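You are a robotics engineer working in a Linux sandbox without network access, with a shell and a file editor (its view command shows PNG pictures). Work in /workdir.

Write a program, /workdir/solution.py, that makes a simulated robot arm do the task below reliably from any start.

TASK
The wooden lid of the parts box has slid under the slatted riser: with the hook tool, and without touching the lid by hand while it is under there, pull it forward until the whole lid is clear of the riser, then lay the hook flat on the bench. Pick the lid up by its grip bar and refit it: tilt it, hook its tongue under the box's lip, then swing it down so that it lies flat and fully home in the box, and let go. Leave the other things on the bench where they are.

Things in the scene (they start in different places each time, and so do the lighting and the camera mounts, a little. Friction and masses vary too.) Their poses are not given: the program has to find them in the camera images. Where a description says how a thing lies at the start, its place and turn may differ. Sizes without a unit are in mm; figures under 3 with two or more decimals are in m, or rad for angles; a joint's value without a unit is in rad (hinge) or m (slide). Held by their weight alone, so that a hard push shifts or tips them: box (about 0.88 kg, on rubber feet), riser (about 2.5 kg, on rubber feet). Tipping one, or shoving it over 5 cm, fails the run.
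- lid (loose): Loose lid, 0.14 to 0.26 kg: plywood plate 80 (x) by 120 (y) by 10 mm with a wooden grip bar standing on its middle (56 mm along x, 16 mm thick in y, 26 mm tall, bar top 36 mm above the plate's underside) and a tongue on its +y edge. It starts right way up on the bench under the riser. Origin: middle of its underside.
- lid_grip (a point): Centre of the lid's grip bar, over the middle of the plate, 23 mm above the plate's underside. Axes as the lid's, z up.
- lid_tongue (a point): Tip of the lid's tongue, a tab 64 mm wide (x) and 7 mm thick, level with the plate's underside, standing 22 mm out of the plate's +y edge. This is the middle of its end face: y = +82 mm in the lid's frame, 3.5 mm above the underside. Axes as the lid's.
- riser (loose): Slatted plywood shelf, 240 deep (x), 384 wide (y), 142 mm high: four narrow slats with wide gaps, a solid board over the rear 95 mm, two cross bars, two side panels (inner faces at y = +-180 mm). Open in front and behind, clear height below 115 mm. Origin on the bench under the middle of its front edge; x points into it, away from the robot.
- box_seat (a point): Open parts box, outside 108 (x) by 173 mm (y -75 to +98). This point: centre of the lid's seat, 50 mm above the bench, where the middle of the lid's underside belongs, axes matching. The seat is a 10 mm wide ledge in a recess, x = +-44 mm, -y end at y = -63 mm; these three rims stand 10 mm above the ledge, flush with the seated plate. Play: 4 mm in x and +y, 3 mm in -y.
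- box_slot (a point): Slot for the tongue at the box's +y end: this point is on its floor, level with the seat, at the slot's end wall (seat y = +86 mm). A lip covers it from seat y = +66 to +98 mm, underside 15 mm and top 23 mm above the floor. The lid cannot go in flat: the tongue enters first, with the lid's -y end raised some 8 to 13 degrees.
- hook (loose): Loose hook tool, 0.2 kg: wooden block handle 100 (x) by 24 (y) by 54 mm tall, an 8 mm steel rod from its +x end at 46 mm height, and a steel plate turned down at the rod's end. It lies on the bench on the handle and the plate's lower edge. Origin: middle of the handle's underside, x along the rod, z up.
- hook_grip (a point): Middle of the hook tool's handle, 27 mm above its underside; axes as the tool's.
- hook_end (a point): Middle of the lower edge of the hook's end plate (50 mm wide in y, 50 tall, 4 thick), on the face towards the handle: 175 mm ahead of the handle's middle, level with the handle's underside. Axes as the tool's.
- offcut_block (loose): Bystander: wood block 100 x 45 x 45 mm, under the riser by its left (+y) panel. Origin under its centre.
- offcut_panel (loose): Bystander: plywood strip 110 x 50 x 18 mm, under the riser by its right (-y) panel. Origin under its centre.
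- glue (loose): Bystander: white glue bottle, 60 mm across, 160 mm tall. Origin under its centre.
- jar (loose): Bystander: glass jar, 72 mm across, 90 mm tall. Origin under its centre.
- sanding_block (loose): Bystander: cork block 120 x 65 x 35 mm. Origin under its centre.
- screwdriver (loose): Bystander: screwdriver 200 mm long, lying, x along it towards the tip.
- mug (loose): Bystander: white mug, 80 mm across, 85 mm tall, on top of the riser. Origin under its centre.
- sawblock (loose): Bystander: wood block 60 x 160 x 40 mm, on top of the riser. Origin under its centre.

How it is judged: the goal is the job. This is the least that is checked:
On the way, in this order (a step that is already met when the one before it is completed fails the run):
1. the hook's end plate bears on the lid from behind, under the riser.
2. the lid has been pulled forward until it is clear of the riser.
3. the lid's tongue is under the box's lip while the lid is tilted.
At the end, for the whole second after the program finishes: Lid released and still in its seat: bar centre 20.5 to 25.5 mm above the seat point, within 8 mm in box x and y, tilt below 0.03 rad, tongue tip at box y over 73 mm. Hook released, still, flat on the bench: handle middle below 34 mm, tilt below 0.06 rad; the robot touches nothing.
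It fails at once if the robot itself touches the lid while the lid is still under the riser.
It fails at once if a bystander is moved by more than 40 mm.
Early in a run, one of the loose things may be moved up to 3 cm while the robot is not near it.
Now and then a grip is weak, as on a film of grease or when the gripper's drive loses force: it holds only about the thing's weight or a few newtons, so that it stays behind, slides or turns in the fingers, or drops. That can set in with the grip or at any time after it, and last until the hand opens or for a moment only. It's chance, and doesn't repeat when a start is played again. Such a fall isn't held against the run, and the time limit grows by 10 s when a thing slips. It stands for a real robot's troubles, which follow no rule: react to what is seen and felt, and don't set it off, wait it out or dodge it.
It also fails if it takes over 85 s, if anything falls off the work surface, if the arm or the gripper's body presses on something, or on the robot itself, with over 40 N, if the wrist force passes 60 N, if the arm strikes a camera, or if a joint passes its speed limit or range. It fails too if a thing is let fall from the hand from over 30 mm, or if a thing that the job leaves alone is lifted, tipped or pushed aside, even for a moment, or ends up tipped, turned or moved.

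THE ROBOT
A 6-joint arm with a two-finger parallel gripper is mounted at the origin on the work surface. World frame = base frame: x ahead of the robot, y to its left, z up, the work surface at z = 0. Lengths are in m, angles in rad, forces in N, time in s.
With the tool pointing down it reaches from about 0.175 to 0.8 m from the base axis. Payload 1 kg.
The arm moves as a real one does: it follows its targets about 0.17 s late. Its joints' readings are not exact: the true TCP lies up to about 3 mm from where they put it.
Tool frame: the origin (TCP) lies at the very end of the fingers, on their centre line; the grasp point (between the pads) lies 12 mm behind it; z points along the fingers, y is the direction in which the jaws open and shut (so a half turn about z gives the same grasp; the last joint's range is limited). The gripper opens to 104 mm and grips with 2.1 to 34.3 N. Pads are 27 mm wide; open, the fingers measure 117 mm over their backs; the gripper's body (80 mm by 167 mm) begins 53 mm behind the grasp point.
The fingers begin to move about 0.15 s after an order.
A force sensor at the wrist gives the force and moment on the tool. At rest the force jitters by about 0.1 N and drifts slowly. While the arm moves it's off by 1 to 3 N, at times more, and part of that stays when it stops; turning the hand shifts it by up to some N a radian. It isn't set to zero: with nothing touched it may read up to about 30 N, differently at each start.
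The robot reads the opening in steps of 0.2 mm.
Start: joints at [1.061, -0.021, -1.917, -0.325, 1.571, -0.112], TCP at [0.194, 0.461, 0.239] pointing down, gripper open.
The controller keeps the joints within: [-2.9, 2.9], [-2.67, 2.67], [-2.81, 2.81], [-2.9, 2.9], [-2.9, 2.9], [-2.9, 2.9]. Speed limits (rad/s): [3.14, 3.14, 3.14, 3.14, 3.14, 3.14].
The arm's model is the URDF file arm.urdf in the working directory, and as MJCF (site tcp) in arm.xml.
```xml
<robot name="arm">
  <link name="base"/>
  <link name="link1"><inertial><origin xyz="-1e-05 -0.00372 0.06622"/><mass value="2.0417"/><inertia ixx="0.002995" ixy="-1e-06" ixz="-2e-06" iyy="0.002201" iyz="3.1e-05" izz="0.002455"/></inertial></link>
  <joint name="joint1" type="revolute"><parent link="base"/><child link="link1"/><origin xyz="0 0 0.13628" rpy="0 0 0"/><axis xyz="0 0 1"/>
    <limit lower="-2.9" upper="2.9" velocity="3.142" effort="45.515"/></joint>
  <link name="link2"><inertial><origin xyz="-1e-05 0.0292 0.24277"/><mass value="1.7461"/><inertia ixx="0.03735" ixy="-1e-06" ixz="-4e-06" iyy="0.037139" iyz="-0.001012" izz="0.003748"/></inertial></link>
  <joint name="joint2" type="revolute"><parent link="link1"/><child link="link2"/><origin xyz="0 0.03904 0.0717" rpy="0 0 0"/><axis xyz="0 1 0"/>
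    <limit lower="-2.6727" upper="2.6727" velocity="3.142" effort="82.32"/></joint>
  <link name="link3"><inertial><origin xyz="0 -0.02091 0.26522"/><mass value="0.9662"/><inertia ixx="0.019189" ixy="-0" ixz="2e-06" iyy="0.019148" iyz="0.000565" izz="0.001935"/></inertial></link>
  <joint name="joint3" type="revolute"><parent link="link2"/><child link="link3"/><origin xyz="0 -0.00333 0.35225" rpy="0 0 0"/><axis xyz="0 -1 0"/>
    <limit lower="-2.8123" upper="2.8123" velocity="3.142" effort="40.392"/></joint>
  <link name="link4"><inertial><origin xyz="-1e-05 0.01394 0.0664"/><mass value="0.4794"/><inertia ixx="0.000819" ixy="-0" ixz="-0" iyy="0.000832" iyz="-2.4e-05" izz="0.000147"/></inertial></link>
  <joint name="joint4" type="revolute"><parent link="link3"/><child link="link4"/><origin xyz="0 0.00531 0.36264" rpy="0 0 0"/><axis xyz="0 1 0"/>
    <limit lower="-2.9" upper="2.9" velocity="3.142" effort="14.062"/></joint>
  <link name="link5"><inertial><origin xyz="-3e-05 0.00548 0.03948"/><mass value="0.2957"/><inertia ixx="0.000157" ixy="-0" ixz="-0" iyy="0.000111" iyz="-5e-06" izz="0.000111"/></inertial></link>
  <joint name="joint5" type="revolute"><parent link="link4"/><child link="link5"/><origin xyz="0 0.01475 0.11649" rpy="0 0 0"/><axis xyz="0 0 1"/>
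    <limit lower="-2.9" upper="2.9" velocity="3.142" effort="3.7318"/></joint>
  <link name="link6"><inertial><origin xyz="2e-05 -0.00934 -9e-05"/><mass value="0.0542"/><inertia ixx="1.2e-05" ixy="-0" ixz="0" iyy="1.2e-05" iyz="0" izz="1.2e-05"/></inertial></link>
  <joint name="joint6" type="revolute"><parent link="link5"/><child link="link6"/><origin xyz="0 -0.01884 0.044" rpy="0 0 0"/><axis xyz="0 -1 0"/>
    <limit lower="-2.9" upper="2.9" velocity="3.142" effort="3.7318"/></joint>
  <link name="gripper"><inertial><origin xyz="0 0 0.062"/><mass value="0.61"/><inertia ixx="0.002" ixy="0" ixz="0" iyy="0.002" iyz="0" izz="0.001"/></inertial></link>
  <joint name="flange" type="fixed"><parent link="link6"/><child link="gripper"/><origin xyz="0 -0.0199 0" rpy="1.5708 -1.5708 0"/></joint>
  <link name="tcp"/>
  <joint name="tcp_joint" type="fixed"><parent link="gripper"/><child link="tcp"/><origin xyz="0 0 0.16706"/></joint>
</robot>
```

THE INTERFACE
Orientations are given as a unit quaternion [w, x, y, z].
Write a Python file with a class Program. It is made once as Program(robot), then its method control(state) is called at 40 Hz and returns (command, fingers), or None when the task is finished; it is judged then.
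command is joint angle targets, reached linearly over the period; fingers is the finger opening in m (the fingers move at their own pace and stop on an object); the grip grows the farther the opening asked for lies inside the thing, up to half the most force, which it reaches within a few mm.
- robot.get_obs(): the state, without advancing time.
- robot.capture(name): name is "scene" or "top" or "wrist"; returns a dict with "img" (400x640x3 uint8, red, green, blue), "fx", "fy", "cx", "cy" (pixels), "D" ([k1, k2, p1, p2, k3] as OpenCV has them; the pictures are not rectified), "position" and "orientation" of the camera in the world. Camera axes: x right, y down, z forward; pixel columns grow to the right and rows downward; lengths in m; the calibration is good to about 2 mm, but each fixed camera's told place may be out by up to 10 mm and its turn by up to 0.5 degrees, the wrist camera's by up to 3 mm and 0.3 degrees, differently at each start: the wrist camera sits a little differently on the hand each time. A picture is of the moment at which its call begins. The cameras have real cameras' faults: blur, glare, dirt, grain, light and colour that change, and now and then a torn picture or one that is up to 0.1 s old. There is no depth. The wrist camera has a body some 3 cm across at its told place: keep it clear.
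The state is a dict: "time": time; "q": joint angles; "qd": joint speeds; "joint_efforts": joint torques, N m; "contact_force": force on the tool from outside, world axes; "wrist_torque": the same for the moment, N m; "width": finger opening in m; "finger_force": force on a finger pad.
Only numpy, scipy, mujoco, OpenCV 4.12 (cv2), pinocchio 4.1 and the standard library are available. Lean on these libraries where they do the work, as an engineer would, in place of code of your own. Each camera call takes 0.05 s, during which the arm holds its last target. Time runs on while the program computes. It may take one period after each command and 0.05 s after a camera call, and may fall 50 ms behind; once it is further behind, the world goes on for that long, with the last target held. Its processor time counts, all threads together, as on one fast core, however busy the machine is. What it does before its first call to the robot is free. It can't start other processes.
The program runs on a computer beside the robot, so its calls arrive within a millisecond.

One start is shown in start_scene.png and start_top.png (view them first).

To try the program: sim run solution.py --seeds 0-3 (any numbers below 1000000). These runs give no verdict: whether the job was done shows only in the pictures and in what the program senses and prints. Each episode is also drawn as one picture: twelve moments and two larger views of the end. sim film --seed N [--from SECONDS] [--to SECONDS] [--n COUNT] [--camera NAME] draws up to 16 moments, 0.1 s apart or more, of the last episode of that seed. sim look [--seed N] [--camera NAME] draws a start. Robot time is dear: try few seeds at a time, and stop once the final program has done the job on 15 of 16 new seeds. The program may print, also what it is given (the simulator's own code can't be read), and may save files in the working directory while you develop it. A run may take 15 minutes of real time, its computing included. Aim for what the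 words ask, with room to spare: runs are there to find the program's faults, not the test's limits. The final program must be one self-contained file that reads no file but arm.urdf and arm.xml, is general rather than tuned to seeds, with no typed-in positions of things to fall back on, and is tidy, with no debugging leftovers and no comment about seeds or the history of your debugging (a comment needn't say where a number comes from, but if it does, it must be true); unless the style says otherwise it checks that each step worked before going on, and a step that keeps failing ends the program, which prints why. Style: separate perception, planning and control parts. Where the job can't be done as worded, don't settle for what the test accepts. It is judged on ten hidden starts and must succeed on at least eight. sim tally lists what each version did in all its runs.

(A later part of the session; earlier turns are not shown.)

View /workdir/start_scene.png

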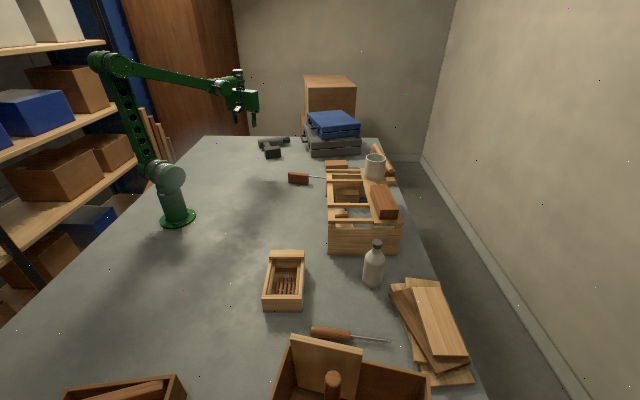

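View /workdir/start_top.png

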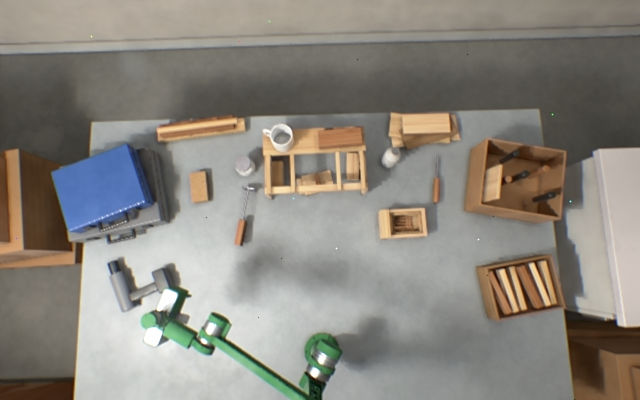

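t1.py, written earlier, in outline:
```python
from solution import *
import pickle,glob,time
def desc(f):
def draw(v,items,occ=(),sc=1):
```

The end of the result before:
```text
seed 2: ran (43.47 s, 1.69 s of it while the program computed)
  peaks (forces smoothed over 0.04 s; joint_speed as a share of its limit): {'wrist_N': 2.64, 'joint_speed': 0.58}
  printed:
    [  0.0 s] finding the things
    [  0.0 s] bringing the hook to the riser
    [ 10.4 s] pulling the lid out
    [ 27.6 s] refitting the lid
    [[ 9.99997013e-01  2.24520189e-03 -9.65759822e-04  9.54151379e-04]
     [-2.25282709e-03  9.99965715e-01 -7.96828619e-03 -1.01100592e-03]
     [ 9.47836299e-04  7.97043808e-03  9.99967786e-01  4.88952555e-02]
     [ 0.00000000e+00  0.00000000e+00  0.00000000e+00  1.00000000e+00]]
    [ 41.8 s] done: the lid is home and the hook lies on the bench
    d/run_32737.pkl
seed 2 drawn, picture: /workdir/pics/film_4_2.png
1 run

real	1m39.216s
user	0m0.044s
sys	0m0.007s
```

```bash
cd /workdir; cat > v.py <<'E'
from t1 import *
import sys,solution
L=pickle.load(open(sys.argv[1],'rb'));K=Kinematics();G=vars(solution);I=[]
t0,t1=(float(sys.argv[2]),float(sys.argv[3])) if len(sys.argv)>2 else (0,999)
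for i,(shots,w,tool,cam,t) in enumerate(L['views']):
    if not t0<=t<=t1 or cam=='scene':continue
    v=View(shots,[(gripper_outline(w),tool)]);fs={}
    for f in L['fits']:
        if f['view']==i and f['q']>=fs.get(f['shape'],{'q':-1})['q']: fs[f['shape']]=f
    for f in fs.values(): print(i,'%.1f'%t,f['shape'],desc(Fit(f['pose'],f['q'])),' d:',desc(Fit(inv(f['guess'])@f['pose'],0))[:-7],'w%.1f'%(w*1e3))
    im=draw(v,[(G[f['shape']],f['pose']) for f in fs.values()],[(G[n],T) for f in fs.values() for n,T in f['occ']]);cv2.putText(im,'%d %.1f'%(i,t),(5,390),0,.8,(0,255,255),2);I.append(cv2.resize(im,(480,300),interpolation=cv2.INTER_AREA))
S=[s for s,c in L['states'] if t0<=s['time']<=t1];T=np.array([s['time'] for s in S])
def plot(Y,name,h=170):
    im=np.full((h,1920,3),255,np.uint8);lo,hi=Y.min(),Y.max();X=(T-T[0])/(T[-1]-T[0])*1919
    for t in range(int(T[0])+1,int(T[-1])+1,2 if T[-1]-T[0]>25 else 1):
        x=int((t-T[0])/(T[-1]-T[0])*1919);cv2.line(im,(x,0),(x,h),(220,220,220));cv2.putText(im,str(t),(x,h-3),0,.4,(0,0,0))
    for y,c in zip(Y.T,[(0,0,255),(0,160,0),(255,0,0)]): cv2.polylines(im,[np.c_[X,(hi-y)/(hi-lo)*(h-1)].astype(np.int32)],False,c)
    cv2.putText(im,'%s %.2f..%.2f'%(name,lo,hi),(5,15),0,.5,(0,0,0));im[-1]=0;return im
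F=np.array([s['contact_force'] for s in S]);M=np.array([s['wrist_torque'] for s in S])
while len(I)%4:I.append(I[0]*0)
cv2.imwrite('m.png',np.vstack([np.hstack(I[k:k+4]) for k in range(0,len(I),4)]+[plot(F-F[0],'F'),plot(M-M[0],'M'),plot(np.array([[s['finger_force'],min(s['width']*1e3,40),min(K.forward(s['q'])[2,3]*300,40)] for s in S]),'ff,w,z',110)]))
E
python v.py d/run_32737.pkl
```

View /workdir/m.png

View /workdir/pics/film_4_2.png

```text
0 0.0 RISER [582.4 -15.8   0. ] [-1.4 -0.  -0. ] q=0.87  d: [0.4 0.2 0. ] [ 0.3 -0.  -0. ] w103.7
0 0.0 BOX [ 446.2 -237.3    0. ] [ 5.7  0.  -0. ] q=0.79  d: [ 0.8 -1.9  0. ] [-0.  0. -0.] w103.7
2 3.0 HOOK [515.3 353.9   0.1] [-115.1   -0.     0. ] q=0.82  d: [ 0.4 -0.6  0.1] [-0. -0.  0.] w56.0
3 5.3 HOOK [516.6 352.2   0.2] [-115.1    0.1   -0.1] q=0.59  d: [ 0.6  0.8 -0.1] [ 0.2 -0.  -0. ] w24.0
4 6.2 HOOK [514.1 354.5  19.4] [-114.8   -1.    -0.1] q=0.53  d: [-0.1  0.2 -1.6] [-0.1 -0.9 -0. ] w24.0
5 12.1 RISER [571.3 -19.4  -1.6] [-2.1  0.   0. ] q=0.70  d: [-0.1 -0.6 -1.6] [0.2 0.  0. ] w100.1
5 12.1 LID [627.8 -13.8  -1.7] [-13.2   0.    0. ] q=0.92  d: [-0.5  0.2 -1.7] [0.1 0.  0. ] w100.1
6 14.2 HOOK [353.1  65.3  -0.6] [-5.5 -0.  -0. ] q=0.80  d: [ 0.3  0.7 -0.6] [-0.6 -0.  -0. ] w56.0
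7 17.1 HOOK [351.6  64.6   0.1] [-5.3 -0.  -0. ] q=0.48  d: [-1.4 -0.6 -0.1] [ 0.1 -0.   0. ] w24.0
8 18.4 HOOK [396.2  48.4  25.6] [-2.2 -1.3 -0. ] q=0.65  d: [ 1.9 -0.3 -6.3] [-0.1 -1.3 -0. ] w24.0
9 27.6 LID [487.2 -14.8  -0.8] [-1.9 -0.   0. ] q=0.84  d: [-0.4 -0.1 -0.8] [ 0.2 -0.   0. ] w44.1
10 29.1 BOX [ 445.9 -213.9   -1.2] [ 4.9 -0.  -0. ] q=0.88  d: [-0.2  0.3 -1.2] [ 0. -0. -0.] w44.1
11 31.7 LID [486.3 -14.8  -1.5] [-2. -0.  0.] q=0.83  d: [-1.   0.2 -1.6] [-0. -0. -0.] w15.8
12 32.6 LID [486.3 -13.5  20.4] [-1.8  0.4 -0.1] q=0.76  d: [0.  0.2 0.3] [ 0.   0.4 -0. ] w15.8
13 34.8 LID [ 448.5 -236.7   89.1] [ 5.  -0.6 -9.9] q=0.79  d: [ 0.3 -0.1 -0. ] [-0.  -0.5 -0.1] w15.8
14 41.8 LID [ 446.9 -214.9   47.7] [ 4.7 -0.1  0.5] q=0.81  d: [ 1.  -1.  -1.1] [-0.1 -0.1  0.5] w44.1
```

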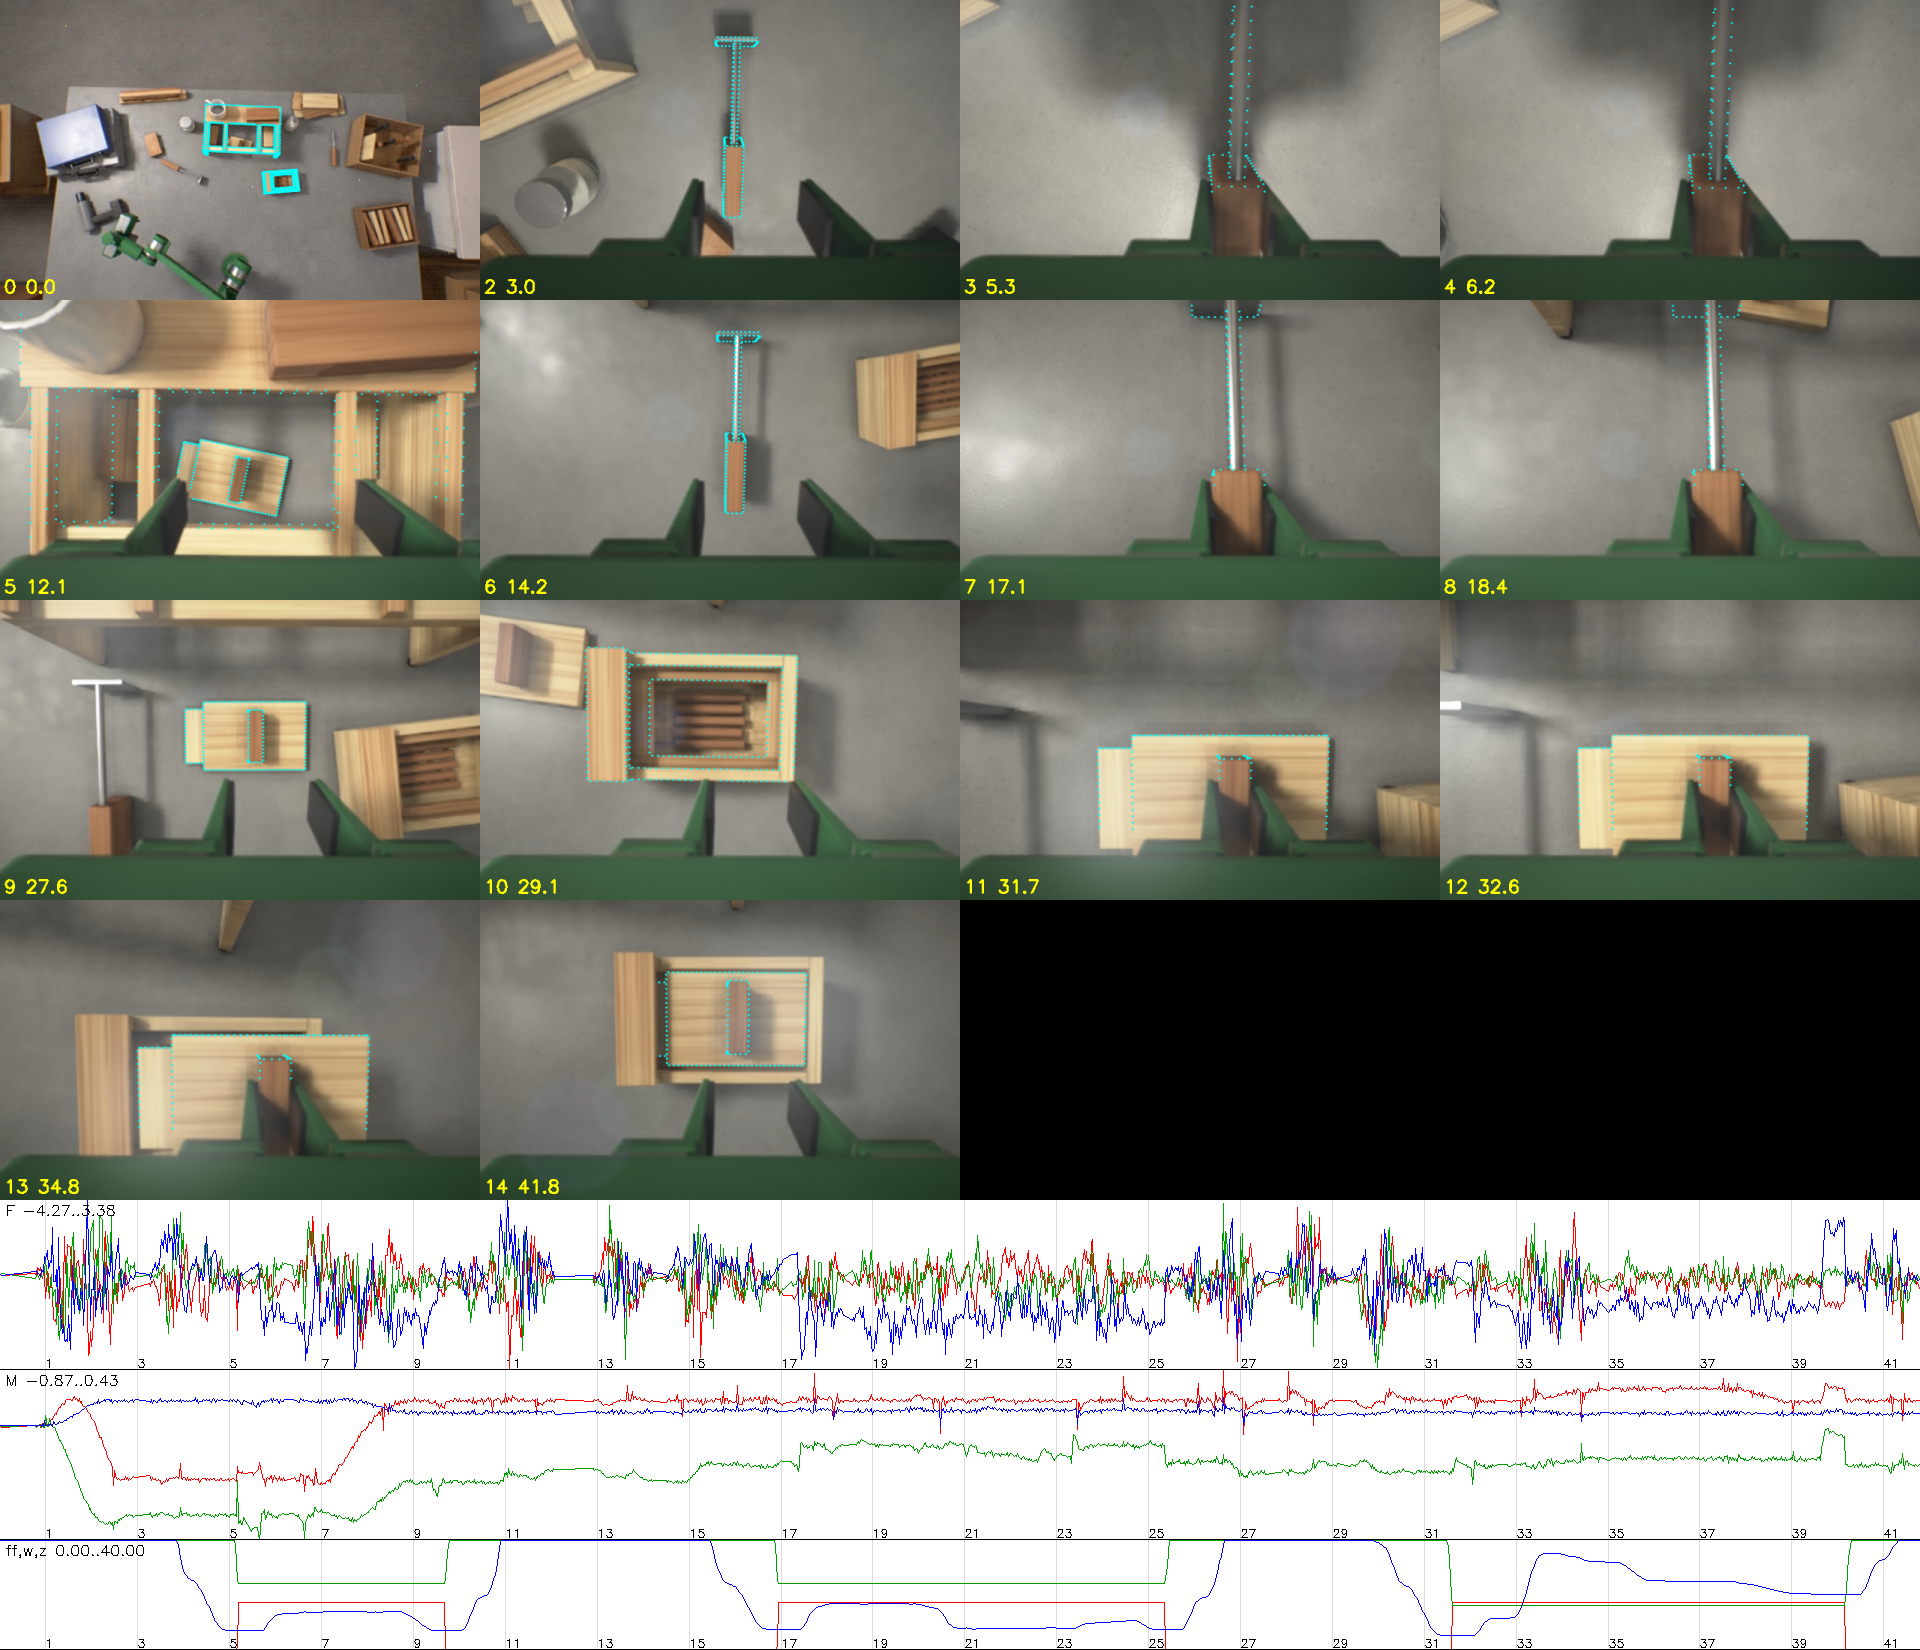

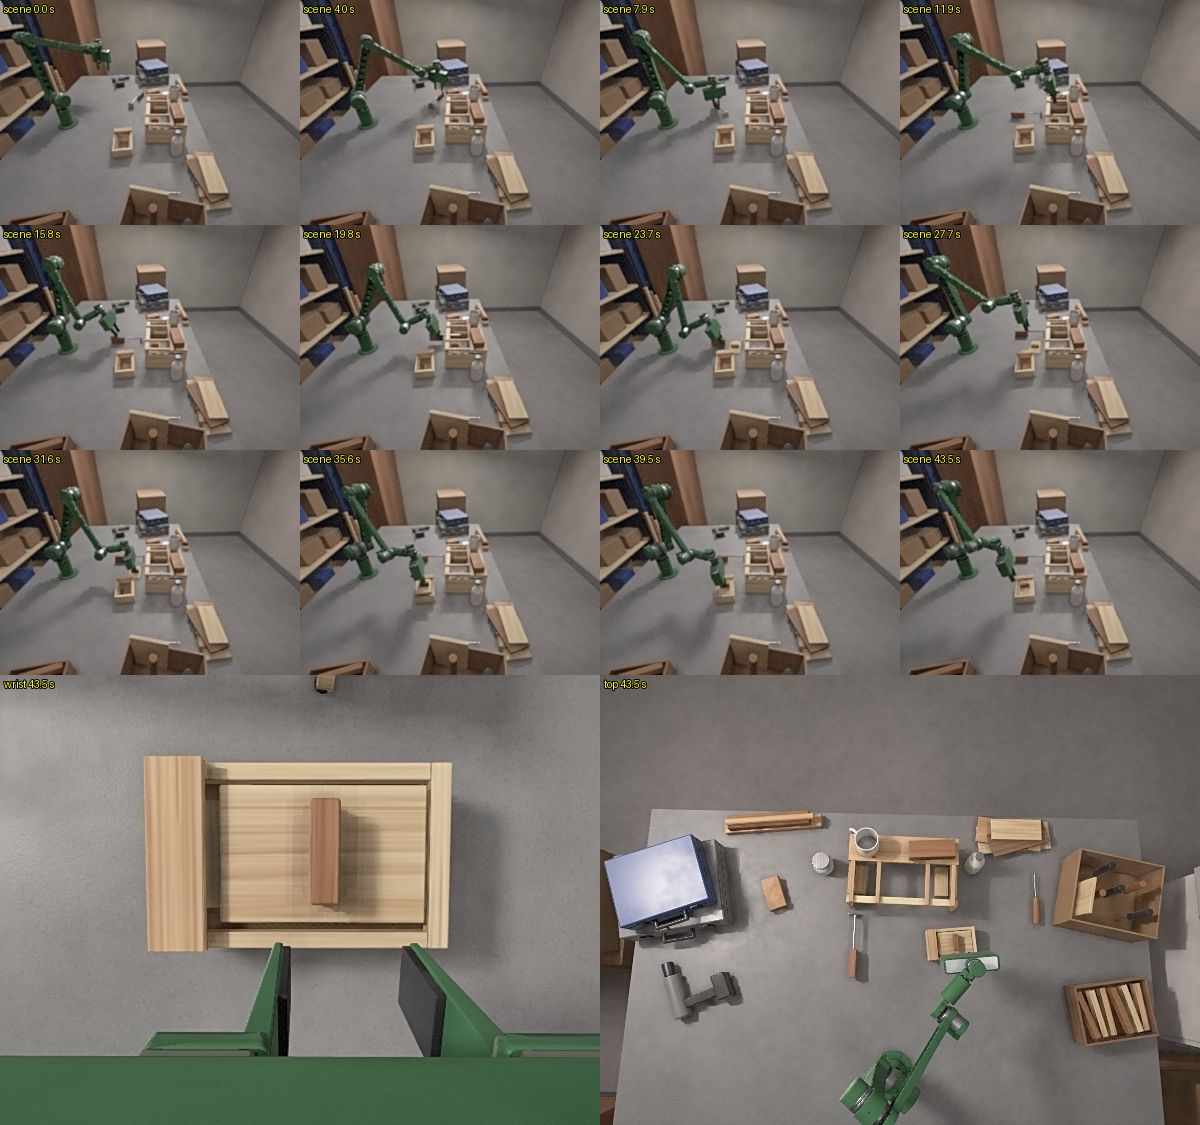

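```bash
cd /workdir; cat > t4.py <<'E'
from t1 import *
c=pickle.load(open('d/p0.pkl','rb'))['top'];I=[]
for s in (3,11,21,22,27,28,32,34,39,41,33,2):
    c['img']=cv2.imread(f'looks/{s}.png')[...,::-1].copy();v=View([c]*3)
    riser=find_riser(v).pose;box=find_box(v,riser).pose
    if s==33: print('box',box[:2,3],[p[:2,3] for p in find_patches(v, 0.06, (0.108, 0.173), np.arange(-0.8, 0.81, 0.1), 8)])
    patches = find_patches(v, 0.04, (0.102, 0.03), np.arange(0, np.pi, np.pi / 24), 10)
    patches = clear_of(clear_of(patches, RISER_HULL, riser), BOX_HULL, box)[:2];wood=wood_map(v,.04);it=[]
    for p,y in product(patches,(0,np.pi)):
        f,sc=search([v],HOOK,p@pose(yaw=y),.016,.004,.12,.03);e=search([v],HOOK_END,f,.004,.004,0,1)[1]
        print(s,f[:2,3],round(yaw_of(f),2),np.round([sc,e,map_values(wood,transform(f,list(product((0.07, 0.1, 0.13, 0.16), (-0.02, 0, 0.02), (0,))))).clip(0).mean()],2));it.append((sc,f))
    for k in (0,2):
        f=max(it[k:k+2],key=lambda x:x[0])[1];u=(v.project(transform(f,[[.06,0,0]]))[0]*4).astype(int);im=draw(v,[(HOOK_END,f)],sc=4);I.append(cv2.getRectSubPix(im,(300,300),tuple(map(float,u))))
cv2.imwrite('m.png',np.vstack([np.hstack(I[k:k+6]) for k in range(0,24,6)]))
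E
python t4.py
```

View /workdir/m.png

```text
3 [ 0.592 -0.48 ] 0.01 [0.34 0.24 0.02]
3 [ 0.588 -0.476] -3.1 [0.21 0.   0.01]
3 [ 0.508 -0.228] -0.03 [0.49 0.08 0.15]
3 [ 0.504 -0.228] 3.14 [0.28 0.   0.  ]
11 [ 0.572 -0.448] 2.85 [ 0.25 -0.    0.32]
11 [ 0.576 -0.452] -0.38 [0.28 0.   0.07]
11 [ 0.428 -0.448] 0.3 [0.3  0.09 0.3 ]
11 [ 0.428 -0.448] -2.78 [0.25 0.   0.  ]
21 [ 0.588 -0.464] 2.98 [ 0.27 -0.03  0.35]
21 [ 0.588 -0.468] -0.04 [0.37 0.27 0.03]
21 [0.564 0.252] 2.43 [0.32 0.08 0.01]
21 [0.564 0.252] -0.65 [0.31 0.02 0.59]
22 [ 0.616 -0.496] -0.03 [0.39 0.17 0.07]
22 [ 0.612 -0.496] 3.05 [0.23 0.   0.04]
22 [ 0.496 -0.34 ] 0.52 [0.39 0.04 0.01]
22 [ 0.492 -0.344] -2.53 [0.28 0.   0.  ]
27 [ 0.608 -0.448] 0.09 [0.29 0.25 0.07]
27 [ 0.612 -0.452] -3.02 [0.29 0.48 0.8 ]
27 [0.568 0.356] 1.83 [0.36 0.05 0.01]
27 [0.572 0.352] -1.34 [ 0.24 -0.18  0.33]
28 [ 0.576 -0.448] 0.12 [0.36 0.27 0.01]
28 [ 0.576 -0.452] -3.11 [0.33 0.4  0.08]
28 [0.468 0.228] 0.3 [0.56 0.01 0.07]
28 [0.464 0.224] -2.84 [0.31 0.   0.02]
32 [ 0.6  -0.46] -0.06 [0.32 0.02 0.05]
32 [ 0.6  -0.46] 3.02 [ 0.25 -0.06  0.  ]
32 [0.488 0.372] 0.03 [0.32 0.13 0.  ]
32 [0.488 0.372] -3.08 [ 0.22 -0.    0.01]
34 [ 0.568 -0.472] 0.12 [0.36 0.18 0.01]
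34 [ 0.56  -0.476] -3.02 [0.32 0.07 0.08]
34 [ 0.532 -0.4  ] 2.91 [0.37 0.15 0.02]
34 [ 0.54  -0.408] -0.35 [0.29 0.03 0.07]
39 [ 0.596 -0.468] 0.16 [0.34 0.16 0.06]
39 [ 0.592 -0.472] -2.89 [ 0.27 -0.    0.07]
39 [0.608 0.484] 1.6 [0.05 0.   0.04]
39 [0.608 0.476] -1.45 [0.15 0.14 0.01]
41 [ 0.596 -0.46 ] 0.22 [0.32 0.28 0.04]
41 [ 0.592 -0.464] -2.98 [0.22 0.01 0.01]
41 [0.496 0.34 ] 2.92 [ 0.34 -0.    0.01]
41 [0.5  0.34] -0.19 [0.4  0.2  0.05]
box [0.9257 0.3731] [array([0.92 , 0.564]), array([0.936, 0.36 ]), array([0.628, 0.076]), array([0.932, 0.412]), array([ 0.8 , -0.04]), array([ 0.54 , -0.624]), array([0.924, 0.508]), array([0.704, 0.476])]
33 [ 0.608 -0.508] 3.1 [0.25 0.   0.09]
33 [ 0.608 -0.5  ] -0.07 [0.33 0.12 0.06]
33 [ 0.488 -0.428] 1.51 [0.43 0.17 0.02]
33 [ 0.488 -0.432] -1.63 [0.36 0.   0.09]
2 [0.52 0.38] 1.12 [ 0.38 -0.    0.28]
2 [0.52  0.372] -2.05 [0.39 0.18 0.01]
2 [ 0.544 -0.484] 3.07 [0.21 0.01 0.02]
2 [ 0.548 -0.484] -0.01 [0.31 0.   0.04]
```

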